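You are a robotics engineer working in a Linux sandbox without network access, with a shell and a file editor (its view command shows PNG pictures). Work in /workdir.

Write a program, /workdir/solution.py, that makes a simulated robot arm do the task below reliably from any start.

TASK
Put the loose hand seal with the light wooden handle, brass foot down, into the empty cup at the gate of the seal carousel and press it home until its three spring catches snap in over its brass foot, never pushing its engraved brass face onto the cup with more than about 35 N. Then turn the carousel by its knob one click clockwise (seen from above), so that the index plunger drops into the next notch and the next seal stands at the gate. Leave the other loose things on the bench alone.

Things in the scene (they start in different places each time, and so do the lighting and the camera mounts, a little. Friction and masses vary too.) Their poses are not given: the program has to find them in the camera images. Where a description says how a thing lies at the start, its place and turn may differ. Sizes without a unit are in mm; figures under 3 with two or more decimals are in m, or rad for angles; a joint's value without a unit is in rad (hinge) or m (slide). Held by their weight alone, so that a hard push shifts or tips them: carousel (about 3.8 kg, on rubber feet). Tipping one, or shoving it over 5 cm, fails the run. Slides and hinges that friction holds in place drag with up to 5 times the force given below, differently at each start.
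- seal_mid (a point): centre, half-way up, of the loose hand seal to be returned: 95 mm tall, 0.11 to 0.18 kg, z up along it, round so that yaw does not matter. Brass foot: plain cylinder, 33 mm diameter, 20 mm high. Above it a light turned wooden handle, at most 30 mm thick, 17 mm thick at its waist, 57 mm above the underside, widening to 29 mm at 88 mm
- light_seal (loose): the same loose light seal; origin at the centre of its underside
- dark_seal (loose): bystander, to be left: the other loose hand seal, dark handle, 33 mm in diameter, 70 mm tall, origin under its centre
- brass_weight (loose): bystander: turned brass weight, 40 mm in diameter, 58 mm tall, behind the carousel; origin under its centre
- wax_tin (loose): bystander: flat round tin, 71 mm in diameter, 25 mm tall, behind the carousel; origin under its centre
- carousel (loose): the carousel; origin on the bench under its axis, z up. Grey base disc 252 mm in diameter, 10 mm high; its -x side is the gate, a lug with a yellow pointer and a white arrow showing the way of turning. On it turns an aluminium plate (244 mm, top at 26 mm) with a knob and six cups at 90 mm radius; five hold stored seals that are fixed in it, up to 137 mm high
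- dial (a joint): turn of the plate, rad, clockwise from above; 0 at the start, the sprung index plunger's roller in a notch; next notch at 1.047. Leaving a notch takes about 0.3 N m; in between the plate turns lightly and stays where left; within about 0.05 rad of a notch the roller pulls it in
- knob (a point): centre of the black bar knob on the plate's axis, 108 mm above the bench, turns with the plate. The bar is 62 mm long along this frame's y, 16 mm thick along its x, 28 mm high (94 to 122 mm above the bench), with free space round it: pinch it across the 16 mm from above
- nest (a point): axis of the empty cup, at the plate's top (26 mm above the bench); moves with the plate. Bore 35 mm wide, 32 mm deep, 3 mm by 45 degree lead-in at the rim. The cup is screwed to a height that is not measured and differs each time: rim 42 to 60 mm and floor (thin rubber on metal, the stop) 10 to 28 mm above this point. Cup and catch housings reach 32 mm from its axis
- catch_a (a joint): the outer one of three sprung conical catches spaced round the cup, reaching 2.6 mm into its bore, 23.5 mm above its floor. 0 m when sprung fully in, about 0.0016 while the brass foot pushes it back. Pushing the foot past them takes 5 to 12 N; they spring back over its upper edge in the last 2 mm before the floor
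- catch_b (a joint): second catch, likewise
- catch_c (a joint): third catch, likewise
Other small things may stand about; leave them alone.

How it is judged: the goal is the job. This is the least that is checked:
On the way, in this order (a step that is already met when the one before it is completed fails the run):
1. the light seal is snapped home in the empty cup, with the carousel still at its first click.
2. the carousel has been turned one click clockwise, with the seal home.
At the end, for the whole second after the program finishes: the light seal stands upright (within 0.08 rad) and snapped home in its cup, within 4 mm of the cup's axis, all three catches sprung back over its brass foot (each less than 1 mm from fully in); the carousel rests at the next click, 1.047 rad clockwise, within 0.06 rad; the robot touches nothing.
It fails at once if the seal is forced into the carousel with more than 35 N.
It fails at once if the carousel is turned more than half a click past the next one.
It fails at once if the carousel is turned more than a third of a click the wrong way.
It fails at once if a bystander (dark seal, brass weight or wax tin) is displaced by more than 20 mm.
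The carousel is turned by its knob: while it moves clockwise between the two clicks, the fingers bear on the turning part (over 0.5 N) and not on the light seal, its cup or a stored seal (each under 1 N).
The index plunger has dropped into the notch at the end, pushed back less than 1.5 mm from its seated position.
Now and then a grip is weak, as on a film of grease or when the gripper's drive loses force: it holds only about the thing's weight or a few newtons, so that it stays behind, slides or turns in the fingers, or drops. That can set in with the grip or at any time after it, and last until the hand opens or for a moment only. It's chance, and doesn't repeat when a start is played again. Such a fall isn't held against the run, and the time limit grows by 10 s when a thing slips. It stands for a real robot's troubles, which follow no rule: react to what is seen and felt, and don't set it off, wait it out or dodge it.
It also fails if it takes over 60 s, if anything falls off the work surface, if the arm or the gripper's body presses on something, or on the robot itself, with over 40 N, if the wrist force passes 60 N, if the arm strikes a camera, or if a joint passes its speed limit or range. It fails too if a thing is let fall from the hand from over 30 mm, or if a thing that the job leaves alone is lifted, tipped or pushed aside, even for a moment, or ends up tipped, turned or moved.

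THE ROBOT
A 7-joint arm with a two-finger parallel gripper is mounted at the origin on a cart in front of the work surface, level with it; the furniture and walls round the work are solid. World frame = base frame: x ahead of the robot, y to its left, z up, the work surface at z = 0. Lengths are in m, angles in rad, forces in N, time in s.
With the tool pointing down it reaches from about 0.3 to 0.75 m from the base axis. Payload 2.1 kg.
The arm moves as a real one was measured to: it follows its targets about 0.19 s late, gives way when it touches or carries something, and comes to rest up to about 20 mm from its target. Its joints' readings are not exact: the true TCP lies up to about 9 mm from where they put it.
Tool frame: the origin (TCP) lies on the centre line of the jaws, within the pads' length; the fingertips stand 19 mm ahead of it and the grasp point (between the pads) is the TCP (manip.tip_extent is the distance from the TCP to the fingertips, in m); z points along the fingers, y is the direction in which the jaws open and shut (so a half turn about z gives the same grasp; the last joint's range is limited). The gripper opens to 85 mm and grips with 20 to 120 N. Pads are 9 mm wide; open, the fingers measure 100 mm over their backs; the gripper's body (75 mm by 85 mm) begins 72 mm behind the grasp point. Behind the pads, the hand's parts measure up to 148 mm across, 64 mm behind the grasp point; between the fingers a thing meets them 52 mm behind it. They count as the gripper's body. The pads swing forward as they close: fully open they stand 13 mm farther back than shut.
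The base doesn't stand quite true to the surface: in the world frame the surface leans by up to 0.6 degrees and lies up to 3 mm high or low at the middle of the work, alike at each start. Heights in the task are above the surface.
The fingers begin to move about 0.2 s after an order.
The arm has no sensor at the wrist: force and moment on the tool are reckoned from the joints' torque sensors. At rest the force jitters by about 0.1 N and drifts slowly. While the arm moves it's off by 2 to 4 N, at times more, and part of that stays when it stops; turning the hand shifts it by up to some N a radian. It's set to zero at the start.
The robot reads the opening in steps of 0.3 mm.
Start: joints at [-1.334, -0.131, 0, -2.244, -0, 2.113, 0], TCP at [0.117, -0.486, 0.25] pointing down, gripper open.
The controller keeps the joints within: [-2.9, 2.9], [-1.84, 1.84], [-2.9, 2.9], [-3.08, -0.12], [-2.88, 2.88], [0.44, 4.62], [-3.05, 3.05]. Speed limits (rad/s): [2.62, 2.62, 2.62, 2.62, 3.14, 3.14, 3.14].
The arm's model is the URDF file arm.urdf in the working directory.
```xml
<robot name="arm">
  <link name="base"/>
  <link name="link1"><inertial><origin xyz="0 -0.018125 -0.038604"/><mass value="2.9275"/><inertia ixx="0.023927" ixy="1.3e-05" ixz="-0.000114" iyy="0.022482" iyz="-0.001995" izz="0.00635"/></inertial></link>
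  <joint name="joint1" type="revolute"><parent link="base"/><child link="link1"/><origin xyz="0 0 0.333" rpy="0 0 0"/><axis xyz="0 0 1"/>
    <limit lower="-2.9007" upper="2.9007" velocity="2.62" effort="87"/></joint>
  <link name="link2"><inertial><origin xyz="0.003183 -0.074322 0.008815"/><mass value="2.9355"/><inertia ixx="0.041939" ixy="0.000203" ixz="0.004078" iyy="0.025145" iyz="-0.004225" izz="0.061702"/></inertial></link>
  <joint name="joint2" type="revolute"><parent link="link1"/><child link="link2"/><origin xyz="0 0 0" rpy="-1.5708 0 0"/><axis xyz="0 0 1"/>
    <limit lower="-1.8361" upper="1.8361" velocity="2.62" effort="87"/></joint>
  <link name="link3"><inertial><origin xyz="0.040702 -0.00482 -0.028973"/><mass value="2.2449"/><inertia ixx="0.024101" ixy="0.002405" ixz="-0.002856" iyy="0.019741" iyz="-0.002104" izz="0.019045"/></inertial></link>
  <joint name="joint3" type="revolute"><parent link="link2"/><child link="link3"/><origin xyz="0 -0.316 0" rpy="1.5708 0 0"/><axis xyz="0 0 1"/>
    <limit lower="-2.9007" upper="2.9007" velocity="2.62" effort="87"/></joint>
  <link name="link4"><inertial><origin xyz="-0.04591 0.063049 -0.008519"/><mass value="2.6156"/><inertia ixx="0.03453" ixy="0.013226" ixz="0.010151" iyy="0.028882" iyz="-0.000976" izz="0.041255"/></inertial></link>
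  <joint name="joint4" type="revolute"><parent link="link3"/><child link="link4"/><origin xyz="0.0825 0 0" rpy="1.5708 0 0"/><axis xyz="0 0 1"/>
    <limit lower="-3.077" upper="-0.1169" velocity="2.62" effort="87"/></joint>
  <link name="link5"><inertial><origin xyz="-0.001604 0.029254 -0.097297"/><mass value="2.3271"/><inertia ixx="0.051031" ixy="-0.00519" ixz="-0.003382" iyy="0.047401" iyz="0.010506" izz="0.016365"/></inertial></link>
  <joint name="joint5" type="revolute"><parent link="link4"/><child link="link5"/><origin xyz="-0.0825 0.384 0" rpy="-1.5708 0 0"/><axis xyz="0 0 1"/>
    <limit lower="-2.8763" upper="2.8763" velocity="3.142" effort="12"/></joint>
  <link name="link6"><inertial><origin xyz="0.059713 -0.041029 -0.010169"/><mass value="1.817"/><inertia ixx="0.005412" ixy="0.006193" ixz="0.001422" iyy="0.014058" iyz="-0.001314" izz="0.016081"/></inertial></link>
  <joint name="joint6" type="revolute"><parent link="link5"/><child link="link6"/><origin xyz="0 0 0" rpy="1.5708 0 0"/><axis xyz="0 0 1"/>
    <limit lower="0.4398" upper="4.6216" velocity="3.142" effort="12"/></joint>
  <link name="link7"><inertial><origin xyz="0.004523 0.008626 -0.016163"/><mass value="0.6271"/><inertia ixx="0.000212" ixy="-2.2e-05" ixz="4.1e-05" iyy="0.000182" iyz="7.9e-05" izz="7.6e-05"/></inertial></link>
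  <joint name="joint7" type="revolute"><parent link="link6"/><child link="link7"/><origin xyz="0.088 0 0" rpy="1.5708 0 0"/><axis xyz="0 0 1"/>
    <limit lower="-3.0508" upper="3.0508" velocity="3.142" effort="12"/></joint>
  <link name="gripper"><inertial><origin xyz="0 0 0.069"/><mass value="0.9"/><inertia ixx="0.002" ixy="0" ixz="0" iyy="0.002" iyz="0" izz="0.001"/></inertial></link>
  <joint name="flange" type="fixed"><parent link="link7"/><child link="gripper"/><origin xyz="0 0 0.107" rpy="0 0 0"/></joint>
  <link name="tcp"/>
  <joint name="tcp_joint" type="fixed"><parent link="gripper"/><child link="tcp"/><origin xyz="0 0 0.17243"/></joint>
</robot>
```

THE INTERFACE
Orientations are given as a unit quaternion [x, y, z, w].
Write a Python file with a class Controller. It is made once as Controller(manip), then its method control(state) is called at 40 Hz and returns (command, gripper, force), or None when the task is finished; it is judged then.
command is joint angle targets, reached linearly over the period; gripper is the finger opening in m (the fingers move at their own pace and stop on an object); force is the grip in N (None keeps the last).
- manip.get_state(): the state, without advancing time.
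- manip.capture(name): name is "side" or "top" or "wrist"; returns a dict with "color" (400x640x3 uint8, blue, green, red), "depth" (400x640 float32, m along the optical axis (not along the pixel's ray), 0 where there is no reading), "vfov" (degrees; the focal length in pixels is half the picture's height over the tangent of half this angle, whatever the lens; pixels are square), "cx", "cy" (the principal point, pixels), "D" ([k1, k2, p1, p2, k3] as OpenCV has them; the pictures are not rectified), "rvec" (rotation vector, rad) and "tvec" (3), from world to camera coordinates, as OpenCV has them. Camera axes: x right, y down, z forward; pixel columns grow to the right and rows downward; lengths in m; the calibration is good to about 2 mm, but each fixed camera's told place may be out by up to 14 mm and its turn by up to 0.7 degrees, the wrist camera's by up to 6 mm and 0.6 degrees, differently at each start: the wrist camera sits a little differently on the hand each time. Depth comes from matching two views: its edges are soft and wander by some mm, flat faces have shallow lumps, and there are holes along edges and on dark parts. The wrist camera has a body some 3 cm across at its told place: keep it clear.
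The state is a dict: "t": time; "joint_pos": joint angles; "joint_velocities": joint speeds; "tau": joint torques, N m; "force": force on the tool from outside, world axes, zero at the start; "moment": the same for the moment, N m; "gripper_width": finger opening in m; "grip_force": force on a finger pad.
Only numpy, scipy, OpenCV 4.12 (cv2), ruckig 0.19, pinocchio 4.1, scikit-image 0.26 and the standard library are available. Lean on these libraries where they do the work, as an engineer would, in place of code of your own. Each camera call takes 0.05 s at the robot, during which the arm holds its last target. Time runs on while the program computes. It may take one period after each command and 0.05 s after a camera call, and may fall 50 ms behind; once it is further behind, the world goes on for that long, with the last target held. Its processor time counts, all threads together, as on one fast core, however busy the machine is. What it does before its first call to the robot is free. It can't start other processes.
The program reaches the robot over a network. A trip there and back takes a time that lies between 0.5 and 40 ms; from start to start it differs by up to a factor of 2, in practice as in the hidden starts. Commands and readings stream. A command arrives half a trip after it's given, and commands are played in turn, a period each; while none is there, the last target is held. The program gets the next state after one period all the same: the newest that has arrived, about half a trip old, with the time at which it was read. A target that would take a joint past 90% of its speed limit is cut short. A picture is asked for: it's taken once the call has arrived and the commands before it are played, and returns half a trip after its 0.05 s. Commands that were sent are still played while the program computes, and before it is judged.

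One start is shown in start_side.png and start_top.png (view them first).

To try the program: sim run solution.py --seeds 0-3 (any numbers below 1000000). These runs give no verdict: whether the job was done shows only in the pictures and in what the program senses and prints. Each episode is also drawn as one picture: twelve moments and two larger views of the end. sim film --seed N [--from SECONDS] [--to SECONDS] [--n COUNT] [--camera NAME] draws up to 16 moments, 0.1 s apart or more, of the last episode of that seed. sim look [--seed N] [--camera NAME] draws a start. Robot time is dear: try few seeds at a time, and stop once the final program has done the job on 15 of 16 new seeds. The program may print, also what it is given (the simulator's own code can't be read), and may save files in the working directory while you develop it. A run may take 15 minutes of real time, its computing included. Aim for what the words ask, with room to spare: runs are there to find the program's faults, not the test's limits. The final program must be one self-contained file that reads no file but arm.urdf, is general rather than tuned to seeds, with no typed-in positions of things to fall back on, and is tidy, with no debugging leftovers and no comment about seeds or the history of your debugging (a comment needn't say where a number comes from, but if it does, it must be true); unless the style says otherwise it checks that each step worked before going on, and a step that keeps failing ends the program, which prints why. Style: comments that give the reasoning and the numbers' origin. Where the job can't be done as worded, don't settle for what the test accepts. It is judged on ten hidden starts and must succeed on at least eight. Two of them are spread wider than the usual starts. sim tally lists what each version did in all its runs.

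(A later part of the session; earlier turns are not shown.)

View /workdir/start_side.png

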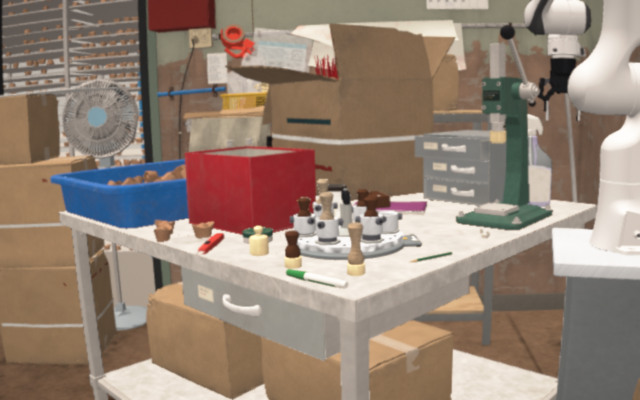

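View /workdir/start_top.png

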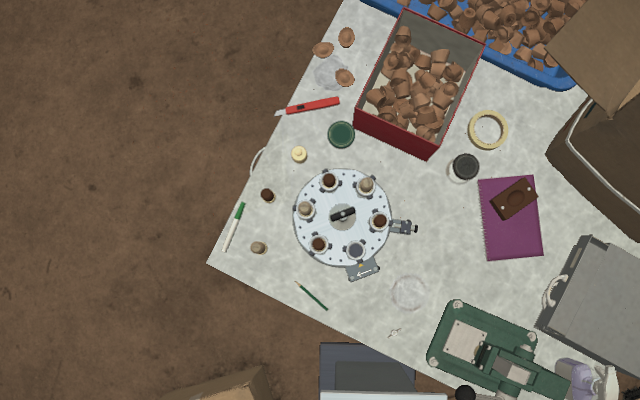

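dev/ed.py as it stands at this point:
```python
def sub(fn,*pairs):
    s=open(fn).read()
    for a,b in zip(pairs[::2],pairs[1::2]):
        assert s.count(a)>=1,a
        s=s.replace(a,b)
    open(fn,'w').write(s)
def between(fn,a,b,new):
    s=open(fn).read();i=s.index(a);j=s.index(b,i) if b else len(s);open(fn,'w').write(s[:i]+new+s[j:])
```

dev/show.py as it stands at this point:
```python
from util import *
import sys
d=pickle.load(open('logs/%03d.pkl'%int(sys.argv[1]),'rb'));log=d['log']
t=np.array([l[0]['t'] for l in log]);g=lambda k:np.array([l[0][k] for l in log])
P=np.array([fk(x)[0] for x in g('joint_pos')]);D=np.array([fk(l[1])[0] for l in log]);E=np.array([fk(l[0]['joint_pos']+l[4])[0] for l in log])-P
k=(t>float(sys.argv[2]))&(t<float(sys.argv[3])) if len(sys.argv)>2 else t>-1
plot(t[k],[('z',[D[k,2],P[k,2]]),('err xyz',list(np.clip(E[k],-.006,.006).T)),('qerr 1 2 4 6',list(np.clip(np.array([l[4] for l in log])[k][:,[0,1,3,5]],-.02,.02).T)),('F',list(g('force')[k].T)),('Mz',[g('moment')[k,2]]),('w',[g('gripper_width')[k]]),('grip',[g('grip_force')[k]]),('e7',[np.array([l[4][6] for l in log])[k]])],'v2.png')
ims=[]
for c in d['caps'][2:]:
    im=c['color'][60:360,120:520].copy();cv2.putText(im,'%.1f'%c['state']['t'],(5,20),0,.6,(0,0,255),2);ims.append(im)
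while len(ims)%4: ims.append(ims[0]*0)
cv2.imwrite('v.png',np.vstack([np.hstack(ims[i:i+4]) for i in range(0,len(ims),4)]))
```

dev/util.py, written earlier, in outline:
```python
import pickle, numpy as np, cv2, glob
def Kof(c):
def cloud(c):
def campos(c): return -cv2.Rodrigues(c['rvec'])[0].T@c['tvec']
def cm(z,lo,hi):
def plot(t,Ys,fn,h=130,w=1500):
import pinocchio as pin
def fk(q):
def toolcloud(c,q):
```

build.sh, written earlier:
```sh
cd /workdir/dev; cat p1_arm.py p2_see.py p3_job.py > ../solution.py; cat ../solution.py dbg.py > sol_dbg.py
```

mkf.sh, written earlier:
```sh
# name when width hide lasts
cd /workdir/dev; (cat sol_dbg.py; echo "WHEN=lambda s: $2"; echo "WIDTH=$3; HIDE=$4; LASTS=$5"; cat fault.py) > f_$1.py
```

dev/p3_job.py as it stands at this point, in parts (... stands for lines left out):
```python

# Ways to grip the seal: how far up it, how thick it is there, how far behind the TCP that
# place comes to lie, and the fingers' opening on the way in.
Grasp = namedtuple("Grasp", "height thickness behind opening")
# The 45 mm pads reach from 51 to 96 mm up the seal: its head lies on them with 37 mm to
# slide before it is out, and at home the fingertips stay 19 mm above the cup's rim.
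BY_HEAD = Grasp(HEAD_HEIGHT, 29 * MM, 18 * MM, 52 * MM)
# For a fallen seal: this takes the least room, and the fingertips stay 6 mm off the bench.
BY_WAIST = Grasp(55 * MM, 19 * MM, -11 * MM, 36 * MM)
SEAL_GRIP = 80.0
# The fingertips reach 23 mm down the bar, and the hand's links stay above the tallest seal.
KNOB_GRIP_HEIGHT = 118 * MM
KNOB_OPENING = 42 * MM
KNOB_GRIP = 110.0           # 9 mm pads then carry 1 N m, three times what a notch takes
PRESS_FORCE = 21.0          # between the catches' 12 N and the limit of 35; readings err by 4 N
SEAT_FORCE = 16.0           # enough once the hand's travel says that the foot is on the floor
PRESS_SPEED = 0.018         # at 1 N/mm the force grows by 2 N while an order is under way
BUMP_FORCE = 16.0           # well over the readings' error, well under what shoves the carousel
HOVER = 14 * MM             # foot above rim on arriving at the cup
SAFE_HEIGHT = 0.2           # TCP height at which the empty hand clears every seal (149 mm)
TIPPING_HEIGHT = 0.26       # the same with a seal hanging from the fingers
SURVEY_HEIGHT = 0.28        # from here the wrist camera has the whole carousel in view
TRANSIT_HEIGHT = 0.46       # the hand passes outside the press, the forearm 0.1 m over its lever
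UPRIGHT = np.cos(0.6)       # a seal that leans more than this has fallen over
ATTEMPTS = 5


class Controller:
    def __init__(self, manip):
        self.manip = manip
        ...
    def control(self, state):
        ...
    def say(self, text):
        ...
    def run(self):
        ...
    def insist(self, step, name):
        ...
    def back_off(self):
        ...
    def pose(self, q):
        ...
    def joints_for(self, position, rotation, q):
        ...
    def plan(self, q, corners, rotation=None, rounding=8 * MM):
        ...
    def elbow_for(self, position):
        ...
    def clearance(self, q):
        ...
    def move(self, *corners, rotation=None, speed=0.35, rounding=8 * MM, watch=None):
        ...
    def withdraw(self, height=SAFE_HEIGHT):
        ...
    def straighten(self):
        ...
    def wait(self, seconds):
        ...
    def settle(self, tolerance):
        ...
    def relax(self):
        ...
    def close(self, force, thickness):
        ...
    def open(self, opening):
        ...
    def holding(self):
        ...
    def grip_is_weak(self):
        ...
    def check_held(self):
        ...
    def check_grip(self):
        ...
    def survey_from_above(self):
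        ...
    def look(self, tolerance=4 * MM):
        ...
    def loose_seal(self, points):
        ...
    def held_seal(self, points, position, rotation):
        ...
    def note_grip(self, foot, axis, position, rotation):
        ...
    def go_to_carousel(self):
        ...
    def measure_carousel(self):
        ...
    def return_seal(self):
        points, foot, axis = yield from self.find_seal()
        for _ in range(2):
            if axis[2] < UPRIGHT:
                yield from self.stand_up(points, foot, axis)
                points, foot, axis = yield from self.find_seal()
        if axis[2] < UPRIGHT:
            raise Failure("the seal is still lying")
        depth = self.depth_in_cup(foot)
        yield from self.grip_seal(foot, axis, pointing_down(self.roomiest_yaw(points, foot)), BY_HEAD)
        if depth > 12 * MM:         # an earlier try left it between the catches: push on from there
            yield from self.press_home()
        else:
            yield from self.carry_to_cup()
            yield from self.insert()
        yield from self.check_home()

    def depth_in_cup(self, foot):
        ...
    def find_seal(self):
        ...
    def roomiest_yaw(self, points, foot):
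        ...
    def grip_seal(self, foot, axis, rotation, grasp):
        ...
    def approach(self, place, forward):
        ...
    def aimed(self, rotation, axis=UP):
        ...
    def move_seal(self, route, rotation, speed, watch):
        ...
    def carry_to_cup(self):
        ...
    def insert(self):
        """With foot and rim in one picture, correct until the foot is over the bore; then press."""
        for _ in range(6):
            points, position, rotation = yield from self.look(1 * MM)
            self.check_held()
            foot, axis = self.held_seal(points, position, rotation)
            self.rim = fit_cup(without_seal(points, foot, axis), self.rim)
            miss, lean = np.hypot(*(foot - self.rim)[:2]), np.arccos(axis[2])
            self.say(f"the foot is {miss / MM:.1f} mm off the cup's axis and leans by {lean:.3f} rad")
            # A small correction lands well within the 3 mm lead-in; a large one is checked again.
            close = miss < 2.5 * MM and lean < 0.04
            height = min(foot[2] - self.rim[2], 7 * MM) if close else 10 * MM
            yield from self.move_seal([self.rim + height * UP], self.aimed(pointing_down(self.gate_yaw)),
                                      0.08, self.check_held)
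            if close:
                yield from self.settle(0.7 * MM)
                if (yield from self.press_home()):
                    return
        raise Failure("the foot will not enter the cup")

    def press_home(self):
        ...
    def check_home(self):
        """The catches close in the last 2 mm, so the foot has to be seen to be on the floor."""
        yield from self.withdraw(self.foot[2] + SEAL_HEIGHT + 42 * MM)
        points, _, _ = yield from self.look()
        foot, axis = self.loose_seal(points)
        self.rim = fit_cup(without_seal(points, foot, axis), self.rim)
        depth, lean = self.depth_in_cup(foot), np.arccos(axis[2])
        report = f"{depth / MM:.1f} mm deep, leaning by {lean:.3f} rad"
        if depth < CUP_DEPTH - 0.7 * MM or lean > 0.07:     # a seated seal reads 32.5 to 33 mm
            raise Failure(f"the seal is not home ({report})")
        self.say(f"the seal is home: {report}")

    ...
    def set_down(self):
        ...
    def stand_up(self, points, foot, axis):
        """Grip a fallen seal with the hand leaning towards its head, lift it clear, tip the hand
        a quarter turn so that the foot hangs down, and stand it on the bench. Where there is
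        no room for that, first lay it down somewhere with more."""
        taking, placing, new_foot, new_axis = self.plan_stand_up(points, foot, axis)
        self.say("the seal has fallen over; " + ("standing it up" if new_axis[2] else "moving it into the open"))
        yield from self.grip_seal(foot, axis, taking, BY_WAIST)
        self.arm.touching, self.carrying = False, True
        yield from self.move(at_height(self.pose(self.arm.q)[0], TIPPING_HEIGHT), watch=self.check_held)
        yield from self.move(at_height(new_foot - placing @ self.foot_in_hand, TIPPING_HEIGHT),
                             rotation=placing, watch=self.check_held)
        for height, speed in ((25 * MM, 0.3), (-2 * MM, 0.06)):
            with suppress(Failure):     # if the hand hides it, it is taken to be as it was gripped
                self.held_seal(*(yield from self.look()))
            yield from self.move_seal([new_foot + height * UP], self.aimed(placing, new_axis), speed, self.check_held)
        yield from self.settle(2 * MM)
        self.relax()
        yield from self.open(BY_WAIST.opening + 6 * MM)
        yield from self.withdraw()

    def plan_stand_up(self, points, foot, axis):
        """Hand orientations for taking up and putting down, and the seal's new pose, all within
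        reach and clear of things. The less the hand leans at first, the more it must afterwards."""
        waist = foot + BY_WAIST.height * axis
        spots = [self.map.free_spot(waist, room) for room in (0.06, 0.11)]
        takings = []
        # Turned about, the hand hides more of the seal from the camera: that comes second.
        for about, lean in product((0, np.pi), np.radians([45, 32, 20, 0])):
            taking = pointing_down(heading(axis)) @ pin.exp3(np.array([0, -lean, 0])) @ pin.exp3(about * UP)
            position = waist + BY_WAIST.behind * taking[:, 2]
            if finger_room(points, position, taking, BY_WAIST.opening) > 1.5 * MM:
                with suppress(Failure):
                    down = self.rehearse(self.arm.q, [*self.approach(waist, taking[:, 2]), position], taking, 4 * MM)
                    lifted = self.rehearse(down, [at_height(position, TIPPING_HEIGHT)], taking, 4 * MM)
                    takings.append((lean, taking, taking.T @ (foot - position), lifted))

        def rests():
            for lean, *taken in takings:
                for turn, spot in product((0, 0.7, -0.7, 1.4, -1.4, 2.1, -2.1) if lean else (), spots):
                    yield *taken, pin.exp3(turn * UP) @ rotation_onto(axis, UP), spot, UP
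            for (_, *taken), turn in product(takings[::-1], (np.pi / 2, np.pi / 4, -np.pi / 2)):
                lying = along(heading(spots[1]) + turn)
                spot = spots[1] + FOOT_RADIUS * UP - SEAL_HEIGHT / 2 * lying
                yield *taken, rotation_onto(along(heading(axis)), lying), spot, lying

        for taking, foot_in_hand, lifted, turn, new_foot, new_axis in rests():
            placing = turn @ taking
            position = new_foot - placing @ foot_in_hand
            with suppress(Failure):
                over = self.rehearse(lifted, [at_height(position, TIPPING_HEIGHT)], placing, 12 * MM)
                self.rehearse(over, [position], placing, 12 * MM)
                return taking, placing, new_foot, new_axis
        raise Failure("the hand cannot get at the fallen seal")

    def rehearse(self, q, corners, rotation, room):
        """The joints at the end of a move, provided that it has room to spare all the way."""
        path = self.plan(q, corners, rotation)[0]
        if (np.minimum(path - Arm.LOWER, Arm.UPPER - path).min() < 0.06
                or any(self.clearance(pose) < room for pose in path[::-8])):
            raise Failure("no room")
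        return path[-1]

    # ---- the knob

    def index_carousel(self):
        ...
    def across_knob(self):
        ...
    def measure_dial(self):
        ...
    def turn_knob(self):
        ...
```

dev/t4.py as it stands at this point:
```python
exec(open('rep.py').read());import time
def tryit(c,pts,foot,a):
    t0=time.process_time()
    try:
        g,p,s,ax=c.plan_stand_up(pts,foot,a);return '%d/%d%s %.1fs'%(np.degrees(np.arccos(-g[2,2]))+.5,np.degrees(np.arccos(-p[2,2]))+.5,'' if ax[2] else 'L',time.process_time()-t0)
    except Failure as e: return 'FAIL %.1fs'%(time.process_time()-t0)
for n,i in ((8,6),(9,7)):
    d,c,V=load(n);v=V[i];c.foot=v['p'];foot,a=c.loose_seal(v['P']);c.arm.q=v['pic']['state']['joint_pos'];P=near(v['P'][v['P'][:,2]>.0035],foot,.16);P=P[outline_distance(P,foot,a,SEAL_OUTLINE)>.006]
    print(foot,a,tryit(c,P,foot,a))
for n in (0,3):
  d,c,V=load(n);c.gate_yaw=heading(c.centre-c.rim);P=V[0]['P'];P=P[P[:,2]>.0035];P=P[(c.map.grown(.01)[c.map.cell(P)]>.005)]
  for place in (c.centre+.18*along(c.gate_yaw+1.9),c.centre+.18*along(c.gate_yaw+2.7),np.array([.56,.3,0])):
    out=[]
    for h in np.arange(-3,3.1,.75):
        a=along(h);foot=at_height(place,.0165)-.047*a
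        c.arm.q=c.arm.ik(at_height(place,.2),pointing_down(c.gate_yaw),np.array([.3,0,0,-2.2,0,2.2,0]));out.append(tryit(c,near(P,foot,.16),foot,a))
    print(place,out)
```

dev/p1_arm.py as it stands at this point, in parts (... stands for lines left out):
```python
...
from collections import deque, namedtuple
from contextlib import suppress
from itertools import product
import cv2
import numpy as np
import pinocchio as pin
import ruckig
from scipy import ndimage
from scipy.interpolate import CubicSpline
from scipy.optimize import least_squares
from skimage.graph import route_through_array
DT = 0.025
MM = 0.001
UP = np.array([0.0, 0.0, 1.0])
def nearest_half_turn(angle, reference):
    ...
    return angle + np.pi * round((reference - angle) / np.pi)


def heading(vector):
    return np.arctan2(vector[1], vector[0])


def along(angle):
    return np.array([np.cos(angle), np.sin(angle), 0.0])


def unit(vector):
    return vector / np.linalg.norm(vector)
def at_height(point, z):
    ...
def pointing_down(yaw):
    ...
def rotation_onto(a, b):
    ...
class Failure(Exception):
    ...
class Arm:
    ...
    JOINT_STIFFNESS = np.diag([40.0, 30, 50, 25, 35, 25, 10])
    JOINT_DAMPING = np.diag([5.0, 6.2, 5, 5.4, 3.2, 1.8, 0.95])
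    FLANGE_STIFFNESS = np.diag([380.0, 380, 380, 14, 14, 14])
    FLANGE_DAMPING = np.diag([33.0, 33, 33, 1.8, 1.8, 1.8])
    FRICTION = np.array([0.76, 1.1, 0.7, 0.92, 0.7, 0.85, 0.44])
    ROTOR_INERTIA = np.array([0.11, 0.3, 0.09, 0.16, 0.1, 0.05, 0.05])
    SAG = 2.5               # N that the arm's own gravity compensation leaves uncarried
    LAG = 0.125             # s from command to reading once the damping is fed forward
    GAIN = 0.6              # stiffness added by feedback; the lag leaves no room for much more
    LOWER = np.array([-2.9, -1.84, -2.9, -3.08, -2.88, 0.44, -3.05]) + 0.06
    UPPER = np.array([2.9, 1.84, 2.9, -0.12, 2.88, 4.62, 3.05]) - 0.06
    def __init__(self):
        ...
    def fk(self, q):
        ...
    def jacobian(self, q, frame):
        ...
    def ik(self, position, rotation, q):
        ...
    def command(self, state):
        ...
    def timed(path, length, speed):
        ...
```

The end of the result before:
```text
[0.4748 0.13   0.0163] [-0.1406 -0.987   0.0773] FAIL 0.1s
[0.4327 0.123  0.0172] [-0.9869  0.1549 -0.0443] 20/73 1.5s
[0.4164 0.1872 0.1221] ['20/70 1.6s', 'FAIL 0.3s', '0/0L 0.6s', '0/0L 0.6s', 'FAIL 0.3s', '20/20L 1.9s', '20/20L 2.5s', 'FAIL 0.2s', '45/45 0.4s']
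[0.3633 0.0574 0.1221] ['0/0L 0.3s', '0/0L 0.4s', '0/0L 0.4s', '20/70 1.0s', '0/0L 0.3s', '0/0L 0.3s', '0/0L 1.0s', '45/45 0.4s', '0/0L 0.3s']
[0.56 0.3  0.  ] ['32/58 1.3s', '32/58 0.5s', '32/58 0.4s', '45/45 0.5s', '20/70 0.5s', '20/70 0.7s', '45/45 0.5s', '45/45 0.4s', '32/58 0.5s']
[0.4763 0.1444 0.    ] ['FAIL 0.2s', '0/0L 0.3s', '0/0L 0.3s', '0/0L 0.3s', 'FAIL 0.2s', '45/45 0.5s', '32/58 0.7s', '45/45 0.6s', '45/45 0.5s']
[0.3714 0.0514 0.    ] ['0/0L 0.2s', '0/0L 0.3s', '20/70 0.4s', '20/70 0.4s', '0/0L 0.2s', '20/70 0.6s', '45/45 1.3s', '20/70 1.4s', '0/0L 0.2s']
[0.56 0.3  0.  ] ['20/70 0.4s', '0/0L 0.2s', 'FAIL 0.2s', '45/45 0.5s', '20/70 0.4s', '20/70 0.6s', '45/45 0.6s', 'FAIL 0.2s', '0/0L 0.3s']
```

```bash
cd /workdir/dev; python - <<'E'
from ed import *
f='p3_job.py'
sub(f,'''# For a fallen seal: this takes the least room, and the fingertips stay 6 mm off the bench.
BY_WAIST = Grasp(55 * MM, 19 * MM, -11 * MM, 36 * MM)
''','''# A fallen seal is taken with the fingertips, which stay 7 mm off the bench: by the waist, which
# needs the least room, or else by the bulge over the foot, or by the head.
WHEN_FALLEN = (Grasp(55 * MM, 19 * MM, -11 * MM, 34 * MM), Grasp(30 * MM, 30 * MM, -11 * MM, 42 * MM),
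               Grasp(87 * MM, 29 * MM, -11 * MM, 41 * MM))
''',"taking, placing, new_foot, new_axis = self.plan_stand_up","grasp, taking, placing, new_foot, new_axis = self.plan_stand_up","taking, BY_WAIST)","taking, grasp)","BY_WAIST.opening + 6 * MM","grasp.opening + 6 * MM")
between(f,"    def plan_stand_up(","    def rehearse(",'''    def plan_stand_up(self, points, foot, axis):
        """A grasp, hand orientations for taking up and putting down, and the seal's new pose."""
        spots = [self.map.free_spot(foot, room) for room in (0.06, 0.11)]
        # Each rest is a turn to be given to the seal, and its foot and axis afterwards.
        standing = [(pin.exp3(turn * UP) @ rotation_onto(axis, UP), spot, UP)
                    for turn, spot in product((0, 0.8, -0.8, 1.6, -1.6), spots)]
        # Lying across the arm's plane, a seal leaves the wrist free to lean either way.
        lying = [(rotation_onto(along(heading(axis)), new_axis),
                  spots[1] + FOOT_RADIUS * UP - SEAL_HEIGHT / 2 * new_axis, new_axis)
                 for new_axis in (along(heading(spots[1]) + turn) for turn in (np.pi / 2, np.pi / 4, -np.pi / 2))]
        # The less the hand leans at first, the more it must afterwards.
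        for leans, rests in (((45, 32, 20), standing), ((0, 20, -20), lying)):
            for grasp, taking, position, lifted in self.ways_to_take(points, foot, axis, leans):
                for turn, new_foot, new_axis in rests:
                    placing, placed = turn @ taking, new_foot + turn @ (position - foot)
                    with suppress(Failure):
                        over = self.rehearse(lifted, [at_height(placed, TIPPING_HEIGHT)], placing, 12 * MM)
                        self.rehearse(over, [placed], placing, 12 * MM)
                        return grasp, taking, placing, new_foot, new_axis
        raise Failure("the hand cannot get at the fallen seal")

    def ways_to_take(self, points, foot, axis, leans):
        """The grips on a fallen seal that there is room for, and the joints once it is lifted."""
        # Turned about, the hand hides more of the seal from the camera, so that comes second.
        for about, lean in product((0, np.pi), np.radians(leans)):
            taking = pointing_down(heading(axis)) @ pin.exp3(np.array([0, -lean, 0])) @ pin.exp3(about * UP)
            for grasp in WHEN_FALLEN:
                place = foot + grasp.height * axis
                position = place + grasp.behind * taking[:, 2]
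                if finger_room(points, position, taking, grasp.opening) < 1.5 * MM:
                    continue
                try:
                    down = self.rehearse(self.arm.q, [*self.approach(place, taking[:, 2]), position], taking, 4 * MM)
                    lifted = self.rehearse(down, [at_height(position, TIPPING_HEIGHT)], taking, 4 * MM)
                except Failure:
                    continue
                yield grasp, taking, position, lifted
                break

''')
sub('t4.py',"g,p,s,ax=","gr,g,p,s,ax=","'' if ax[2] else 'L'","('' if ax[2] else 'L')+'@%d'%(gr.height*1e3)")
E
sh build.sh; OMP_NUM_THREADS=1 python t4.py
```

```text
[0.4748 0.13   0.0163] [-0.1406 -0.987   0.0773] 45/41@87 0.2s
/workdir/dev/t4.py:5: RuntimeWarning: invalid value encountered in arccos
  gr,g,p,s,ax=c.plan_stand_up(pts,foot,a);return '%d/%d%s %.1fs'%(np.degrees(np.arccos(-g[2,2]))+.5,np.degrees(np.arccos(-p[2,2]))+.5,('' if ax[2] else 'L')+'@%d'%(gr.height*1e3),time.process_time()-t0)
Traceback (most recent call last):
  File "/workdir/dev/t4.py", line 9, in <module>
    print(foot,a,tryit(c,P,foot,a))
                 ~~~~~^^^^^^^^^^^^
  File "/workdir/dev/t4.py", line 5, in tryit
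    gr,g,p,s,ax=c.plan_stand_up(pts,foot,a);return '%d/%d%s %.1fs'%(np.degrees(np.arccos(-g[2,2]))+.5,np.degrees(np.arccos(-p[2,2]))+.5,('' if ax[2] else 'L')+'@%d'%(gr.height*1e3),time.process_time()-t0)
                                                   ~~~~~~~~~~~~~~~^~~~~~~~~~~~~~~~~~~~~~~~~~~~~~~~~~~~~~~~~~~~~~~~~~~~~~~~~~~~~~~~~~~~~~~~~~~~~~~~~~~~~~~~~~~~~~~~~~~~~~~~~~~~~~~~~~~~~~~~~~~~~~~~~~~~~~~~~~
ValueError: cannot convert float NaN to integer
```

```bash
cd /workdir/dev; python - <<'E'
from ed import *
sub('p1_arm.py',"def along(",'''def lean_of(axis):
    return np.arctan2(np.hypot(axis[0], axis[1]), axis[2])


def along(''')
sub('p3_job.py',"np.arccos(axis[2])","lean_of(axis)","axis[2] < UPRIGHT","lean_of(axis) > FALLEN","UPRIGHT = np.cos(0.6)       # a seal that leans more than this has fallen over","FALLEN = 0.6                # a seal that leans by more has fallen over")
E
sh build.sh
D='np.hypot(*(s.pose(s.arm.q)[0]-s.rim)[:2])'; Z='s.pose(s.arm.q)[0][2]'
sh mkf.sh grease "$D<0.17" 0.0292 True 1.5
sh mkf.sh climb "$Z>0.125" 0.031 False 0.5
cd ..; sim run dev/f_grease.py --seeds 5,11 2>&1;  sim run dev/f_climb.py --seeds 6,12,13 2>&1
```

```text
seed 5: stopped at 15.46 s: the arm or the gripper's body pressed on something with over 40 N (arm wrist1 on seal_press_c0) (15.46 s)
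  peaks (forces smoothed over 0.04 s; joint_speed as a share of its limit): {'wrist_N': 11.14, 'joint_speed': 0.58}
  printed:
    [  2.9 s] carousel at [0.613 0.032], rim 69 mm high, seal at [0.47  0.326]
    FAULT at 8.8083
    [  9.8 s] returning the seal: the seal is sliding down in the fingers
    [ 12.8 s] the seal has fallen over; standing it up
seed 11: ran (38.6 s, 0.05 s of it while the program computed)
  peaks (forces smoothed over 0.04 s; joint_speed as a share of its limit): {'wrist_N': 15.96, 'joint_speed': 0.53}
  printed:
    [  2.9 s] carousel at [0.536 0.039], rim 71 mm high, seal at [0.567 0.276]
    [  7.0 s] returning the seal: the grip has fallen to 25 N
    FAULT at 14.1167
    [ 14.9 s] returning the seal: the seal is sliding down in the fingers
    [ 24.2 s] the foot is 0.7 mm off the cup's axis and leans by 0.005 rad
    [ 28.7 s] pressed with 16 N, 33.1 mm deep by the hand's travel
    [ 30.1 s] the seal is home: 32.6 mm deep, leaning by 0.015 rad
    [ 31.9 s] the plate is turned by -0.003 rad
    [ 37.2 s] the plate is turned by 1.043 rad
    [ 37.2 s] done: the seal is home and the carousel stands at the next click
    mount [ 0.00460425 -0.00031673 -0.0027766 ] level [ 3.35620757e-03  2.33730376e-02 -5.52219517e-05]
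    log 12
seed 5 drawn, picture: /workdir/pics/film_17_5.png
seed 11 drawn, picture: /workdir/pics/film_17_11.png
2 run
seed 6: ran (56.05 s, 0.23 s of it while the program computed)
  peaks (forces smoothed over 0.04 s; joint_speed as a share of its limit): {'wrist_N': 14.86, 'joint_speed': 0.65}
  printed:
    [  2.9 s] carousel at [0.596 0.064], rim 86 mm high, seal at [0.507 0.341]
    FAULT at 10.2083
    [ 11.6 s] returning the seal: it slipped out of the fingers
    [ 13.1 s] the seal has fallen over; standing it up
    [ 32.5 s] returning the seal: the grip has fallen to 27 N
    [ 41.5 s] the foot is 0.2 mm off the cup's axis and leans by 0.002 rad
    [ 46.0 s] pressed with 16 N, 33.1 mm deep by the hand's travel
    [ 47.4 s] the seal is home: 32.8 mm deep, leaning by 0.028 rad
    [ 49.1 s] the plate is turned by -0.003 rad
    [ 54.6 s] the plate is turned by 1.043 rad
    [ 54.6 s] done: the seal is home and the carousel stands at the next click
    mount [ 6.58047292e-05 -5.39871973e-04 -4.36588274e-03] level [1.32843555e-02 2.90044212e-02 3.73100440e-05]
    log 15
seed 12: ran (47.63 s, 0.3 s of it while the program computed)
  peaks (forces smoothed over 0.04 s; joint_speed as a share of its limit): {'wrist_N': 16.16, 'joint_speed': 0.56}
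  printed:
    [  2.7 s] carousel at [0.563 0.012], rim 75 mm high, seal at [0.55  0.327]
    FAULT at 10.125
    [ 11.5 s] returning the seal: it slipped out of the fingers
    [ 13.2 s] the seal has fallen over; standing it up
    [ 33.2 s] the foot is 0.9 mm off the cup's axis and leans by 0.010 rad
    [ 37.4 s] pressed with 16 N, 33.5 mm deep by the hand's travel
    [ 39.0 s] the seal is home: 32.8 mm deep, leaning by 0.017 rad
    [ 40.7 s] the plate is turned by -0.001 rad
    [ 46.1 s] the plate is turned by 1.046 rad
    [ 46.1 s] done: the seal is home and the carousel stands at the next click
    mount [-0.00225724  0.00171934 -0.00369711] level [ 0.01696909  0.02613318 -0.00041241]
    log 14
seed 13: ran (31.73 s, 0.21 s of it while the program computed)
  peaks (forces smoothed over 0.04 s; joint_speed as a share of its limit): {'wrist_N': 16.15, 'joint_speed': 0.53}
  printed:
    [  2.9 s] carousel at [0.549 0.065], rim 70 mm high, seal at [0.567 0.297]
    FAULT at 9.6
    [ 10.5 s] returning the seal: it slipped out of the fingers
    [ 17.3 s] the foot is 0.1 mm off the cup's axis and leans by 0.006 rad
    [ 21.9 s] pressed with 16 N, 33.2 mm deep by the hand's travel
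    [ 23.2 s] the seal is home: 32.9 mm deep, leaning by 0.025 rad
    [ 25.0 s] the plate is turned by -0.007 rad
    [ 30.3 s] the plate is turned by 1.039 rad
    [ 30.3 s] done: the seal is home and the carousel stands at the next click
    mount [-0.00028914 -0.0018276  -0.00282631] level [8.65917513e-03 1.72217652e-02 2.77461201e-06]
    log 13
seed 6 drawn, picture: /workdir/pics/film_20_6.png
seed 12 drawn, picture: /workdir/pics/film_20_12.png
seed 13 drawn, picture: /workdir/pics/film_20_13.png
3 run
```

```bash
cd /workdir; sim film --seed 5 --from 12.8 --to 15.4 --n 8 --camera side; sim film --seed 6 --from 12.5 --to 28 --n 16 --camera side; cd dev; python show.py 15
```

View /workdir/pics/film_17_5.png

View /workdir/dev/v.png

View /workdir/dev/v2.png

```text
picture: /workdir/pics/part_2_5.png
picture: /workdir/pics/part_3_6.png
```

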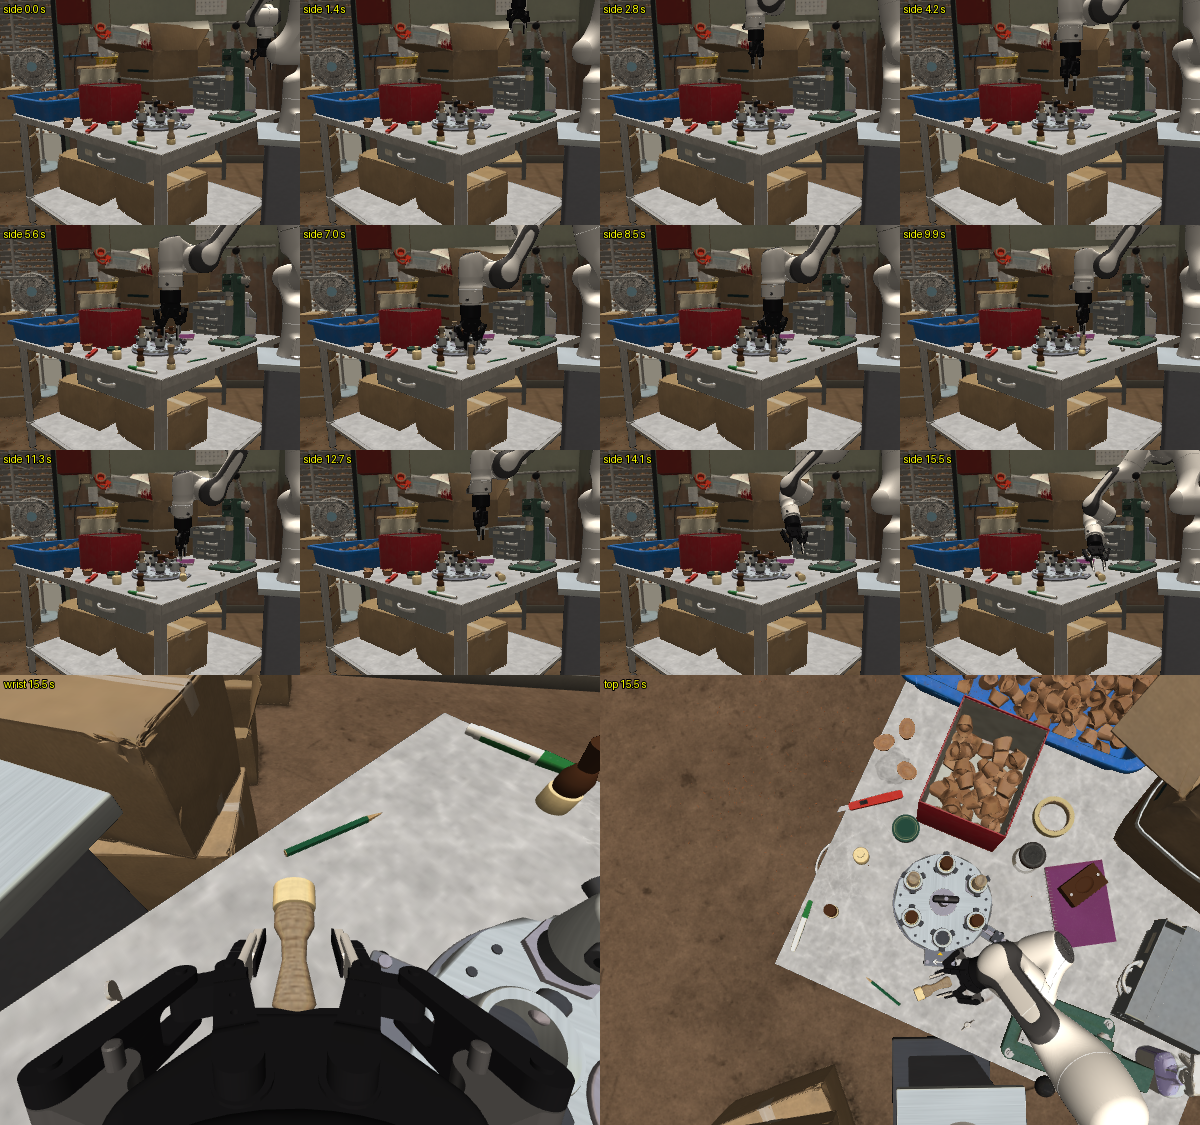

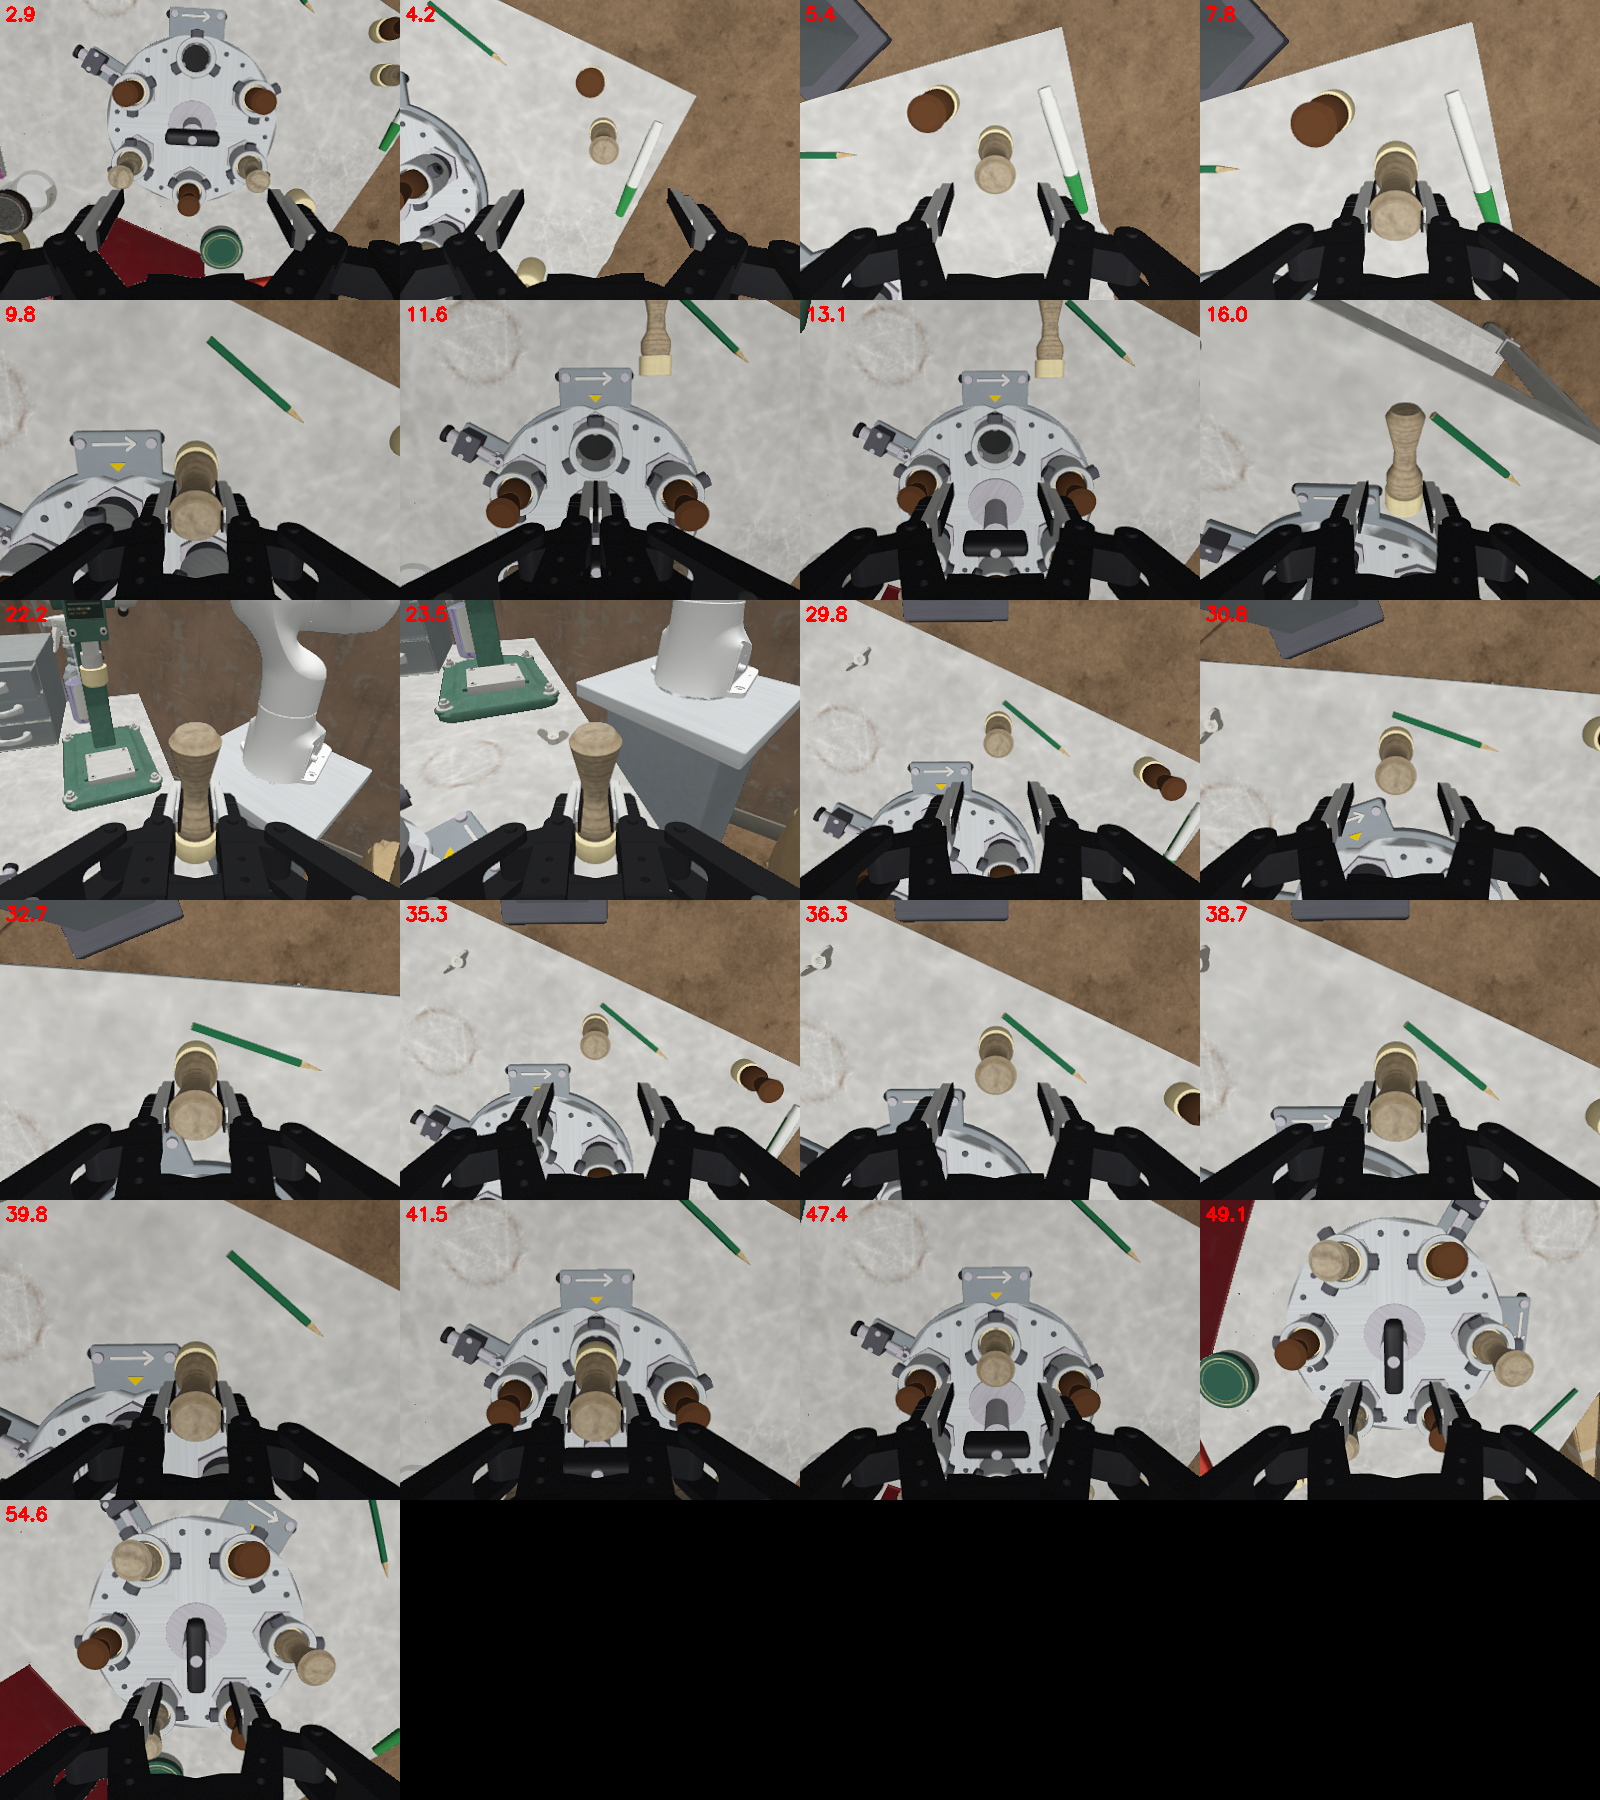

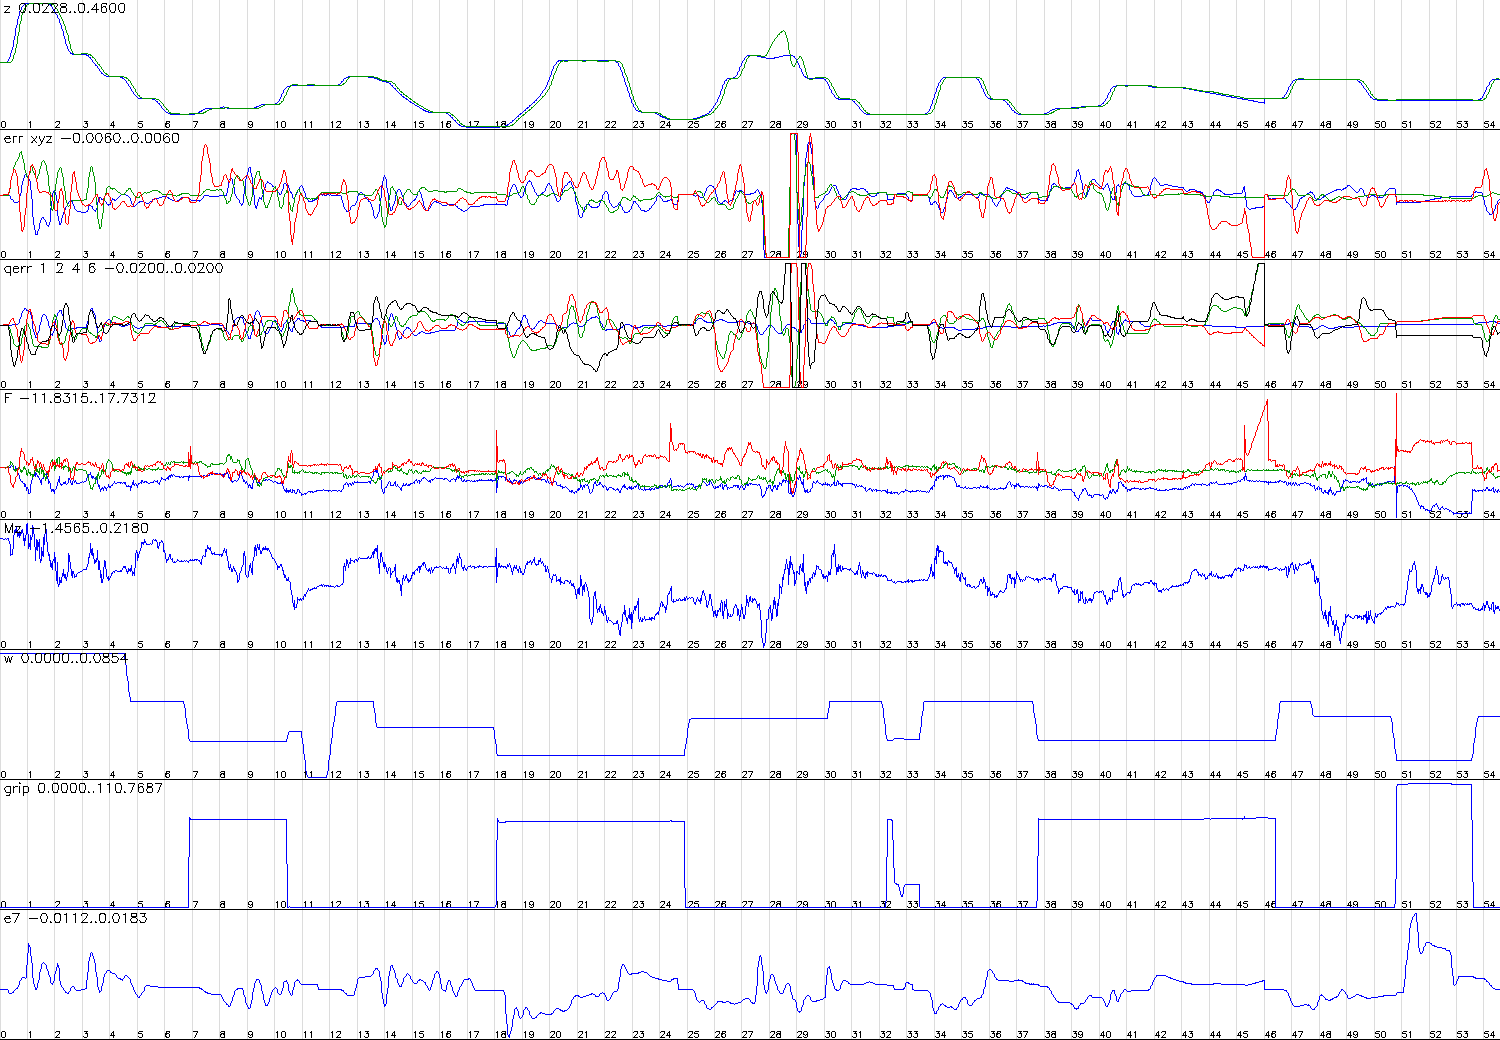

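```bash
cd /workdir/dev; cat > a9.py <<'E'
from util import *
np.set_printoptions(linewidth=220,precision=2,suppress=True)
log=pickle.load(open('logs/015.pkl','rb'))['log']
for l in [l for l in log if 27<l[0]['t']<29.6][::4]: print('%.2f'%l[0]['t'],l[1],'cmd',l[2],'q',l[0]['joint_pos'],'tau',l[0]['tau'])
E
python a9.py
```

```text
27.02 [ 0.59  0.93  0.   -0.95 -0.36  0.67 -0.33] cmd [ 0.6   0.92 -0.01 -0.9  -0.39  0.61 -0.38] q [ 0.58  0.95  0.   -0.98 -0.34  0.73 -0.31] tau [  2.76 -56.65   0.82  23.02  -0.86  -1.25  -1.16]
27.12 [ 0.59  0.92  0.   -0.93 -0.37  0.64 -0.35] cmd [ 0.6   0.93 -0.01 -0.9  -0.4   0.6  -0.38] q [ 0.59  0.93  0.   -0.96 -0.36  0.68 -0.33] tau [  2.68 -51.78   0.76  20.92  -0.91  -1.09  -1.1 ]
27.23 [ 0.59  0.91  0.   -0.92 -0.38  0.63 -0.36] cmd [ 0.6   0.92 -0.01 -0.91 -0.4   0.6  -0.38] q [ 0.59  0.91  0.   -0.93 -0.37  0.65 -0.34] tau [  1.9  -47.47   0.58  18.59  -0.55  -0.8   -1.16]
27.32 [ 0.59  0.91 -0.   -0.92 -0.38  0.63 -0.36] cmd [ 0.6   0.92 -0.01 -0.91 -0.4   0.6  -0.38] q [ 0.59  0.91  0.   -0.92 -0.38  0.63 -0.35] tau [  1.82 -48.07   0.56  18.82  -0.5   -0.79  -1.19]
27.43 [ 0.59  0.91 -0.   -0.93 -0.38  0.64 -0.35] cmd [ 0.58  0.8  -0.   -1.05 -0.35  0.69 -0.31] q [ 0.59  0.91  0.   -0.92 -0.38  0.63 -0.35] tau [  2.01 -50.28   0.63  20.31  -0.55  -0.87  -1.27]
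27.52 [ 0.58  0.87 -0.   -0.97 -0.37  0.69 -0.33] cmd [ 0.56  0.68  0.   -1.2  -0.32  0.8  -0.25] q [ 0.59  0.91  0.   -0.92 -0.38  0.63 -0.35] tau [  0.43 -55.99   0.31  19.75   0.12   0.85  -0.49]
27.62 [ 0.57  0.79 -0.   -1.06 -0.34  0.78 -0.27] cmd [ 0.54  0.54  0.01 -1.38 -0.28  0.96 -0.16] q [ 0.59  0.89 -0.   -0.95 -0.37  0.66 -0.34] tau [ -1.22 -59.22   0.02  20.71   1.05   1.12  -0.35]
27.73 [ 0.56  0.69 -0.   -1.19 -0.31  0.91 -0.2 ] cmd [ 0.53  0.42  0.01 -1.53 -0.25  1.12 -0.07] q [ 0.58  0.83 -0.   -1.02 -0.35  0.74 -0.3 ] tau [ -1.23 -61.14  -0.08  23.2    0.53   1.37  -0.47]
27.82 [ 0.54  0.57 -0.   -1.33 -0.27  1.06 -0.12] cmd [ 0.51  0.32  0.02 -1.67 -0.22  1.26  0.01] q [ 0.56  0.73 -0.   -1.12 -0.32  0.87 -0.22] tau [ -0.05 -58.61   0.85  23.73   0.25   1.48  -0.59]
27.93 [ 0.52  0.45 -0.   -1.47 -0.24  1.21 -0.04] cmd [ 0.49  0.21  0.02 -1.83 -0.19  1.41  0.09] q [ 0.55  0.61 -0.   -1.21 -0.29  1.02 -0.14] tau [  1.73 -49.47   2.45  20.99   0.63   1.56  -0.46]
28.02 [ 0.51  0.33 -0.   -1.61 -0.2   1.36  0.04] cmd [ 0.47  0.1   0.02 -1.98 -0.16  1.56  0.17] q [ 0.53  0.48 -0.   -1.31 -0.25  1.16 -0.06] tau [  1.41 -44.07   2.66  20.36   0.8    2.13  -0.36]
28.12 [ 0.49  0.22 -0.   -1.75 -0.17  1.51  0.13] cmd [ 0.46 -0.01  0.02 -2.13 -0.12  1.71  0.25] q [ 0.51  0.35 -0.   -1.42 -0.21  1.31  0.02] tau [  1.73 -39.15   3.1   20.47   0.98   2.95  -0.44]
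28.23 [ 0.47  0.1  -0.   -1.89 -0.13  1.65  0.21] cmd [ 0.44 -0.12  0.02 -2.28 -0.09  1.85  0.33] q [ 0.49  0.23 -0.   -1.54 -0.18  1.46  0.1 ] tau [  0.32 -36.24   1.9   20.75   0.85   2.94  -0.29]
28.32 [ 0.45 -0.02 -0.   -2.03 -0.1   1.8   0.29] cmd [ 0.42 -0.23  0.02 -2.42 -0.05  1.99  0.4 ] q [ 0.48  0.12 -0.   -1.67 -0.14  1.61  0.19] tau [ -0.57 -34.3    1.03  21.77   0.69   3.29  -0.38]
28.43 [ 0.44 -0.13 -0.   -2.16 -0.06  1.93  0.36] cmd [ 0.41 -0.26  0.02 -2.46 -0.03  2.09  0.46] q [ 0.46  0.01 -0.   -1.8  -0.11  1.76  0.27] tau [ -0.27 -33.32   1.22  23.61   0.72   3.51  -0.23]
28.52 [ 0.43 -0.2  -0.   -2.25 -0.04  2.03  0.41] cmd [ 0.4  -0.27  0.02 -2.46 -0.01  2.13  0.48] q [ 0.44 -0.1  -0.   -1.93 -0.07  1.89  0.35] tau [  0.2  -22.53   1.5   19.54   0.92   3.02  -0.17]
28.62 [ 0.42 -0.24 -0.   -2.3  -0.03  2.08  0.44] cmd [ 0.41 -0.24  0.02 -2.4  -0.01  2.13  0.47] q [ 0.43 -0.18 -0.   -2.08 -0.05  1.98  0.4 ] tau [  0.98 -14.62   2.17  17.22   1.41   3.01   0.11]
28.73 [ 0.42 -0.25 -0.   -2.31 -0.03  2.09  0.45] cmd [ 0.41 -0.26  0.02 -2.34 -0.02  2.12  0.46] q [ 0.42 -0.23 -0.   -2.25 -0.03  2.04  0.43] tau [  0.66 -22.02   1.83  28.52   1.39   5.17   0.06]
28.82 [ 0.42 -0.25 -0.   -2.31 -0.03  2.09  0.44] cmd [ 0.4  -0.3   0.01 -2.31 -0.01  2.1   0.44] q [ 0.42 -0.23 -0.   -2.36 -0.03  2.1   0.45] tau [  0.07 -31.53   1.19  36.16   1.52   5.77   0.1 ]
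28.93 [ 0.41 -0.26 -0.   -2.33 -0.03  2.1   0.44] cmd [ 0.38 -0.36  0.01 -2.43 -0.01  2.14  0.41] q [ 0.42 -0.23 -0.   -2.37 -0.03  2.13  0.45] tau [ -0.51 -32.86   0.73  33.58   1.08   4.99  -0.3 ]
29.02 [ 0.4  -0.28 -0.   -2.4  -0.03  2.15  0.43] cmd [ 0.36 -0.39  0.01 -2.56 -0.01  2.22  0.39] q [ 0.42 -0.24 -0.   -2.34 -0.03  2.13  0.45] tau [ -1.16 -25.52   0.12  22.2    1.16   2.6   -0.93]
29.12 [ 0.38 -0.31 -0.   -2.49 -0.03  2.21  0.41] cmd [ 0.34 -0.38  0.02 -2.64 -0.01  2.3   0.37] q [ 0.41 -0.28 -0.   -2.36 -0.03  2.13  0.44] tau [ -0.87 -18.51   0.29  17.73   1.35   3.63  -0.81]
29.23 [ 0.37 -0.33 -0.   -2.57 -0.03  2.27  0.4 ] cmd [ 0.33 -0.37  0.02 -2.66 -0.02  2.34  0.37] q [ 0.39 -0.33 -0.   -2.45 -0.03  2.16  0.42] tau [ -0.18 -16.07   0.81  20.49   1.44   4.12  -0.65]
29.32 [ 0.36 -0.34 -0.   -2.61 -0.03  2.3   0.39] cmd [ 0.34 -0.36  0.02 -2.62 -0.02  2.33  0.37] q [ 0.37 -0.35 -0.   -2.55 -0.03  2.23  0.4 ] tau [  0.12 -18.77   1.03  26.33   0.72   4.71  -1.02]
29.43 [ 0.35 -0.34 -0.   -2.62 -0.03  2.31  0.39] cmd [ 0.34 -0.34  0.01 -2.6  -0.01  2.31  0.37] q [ 0.35 -0.35 -0.   -2.62 -0.03  2.3   0.39] tau [  0.66 -21.6    1.53  30.1    0.52   4.94  -1.01]
29.52 [ 0.35 -0.34 -0.   -2.62 -0.03  2.31  0.39] cmd [ 0.34 -0.33  0.01 -2.58 -0.01  2.26  0.36] q [ 0.35 -0.35 -0.   -2.64 -0.03  2.32  0.39] tau [  0.19 -20.01   1.08  27.24   0.8    4.41  -0.94]
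```

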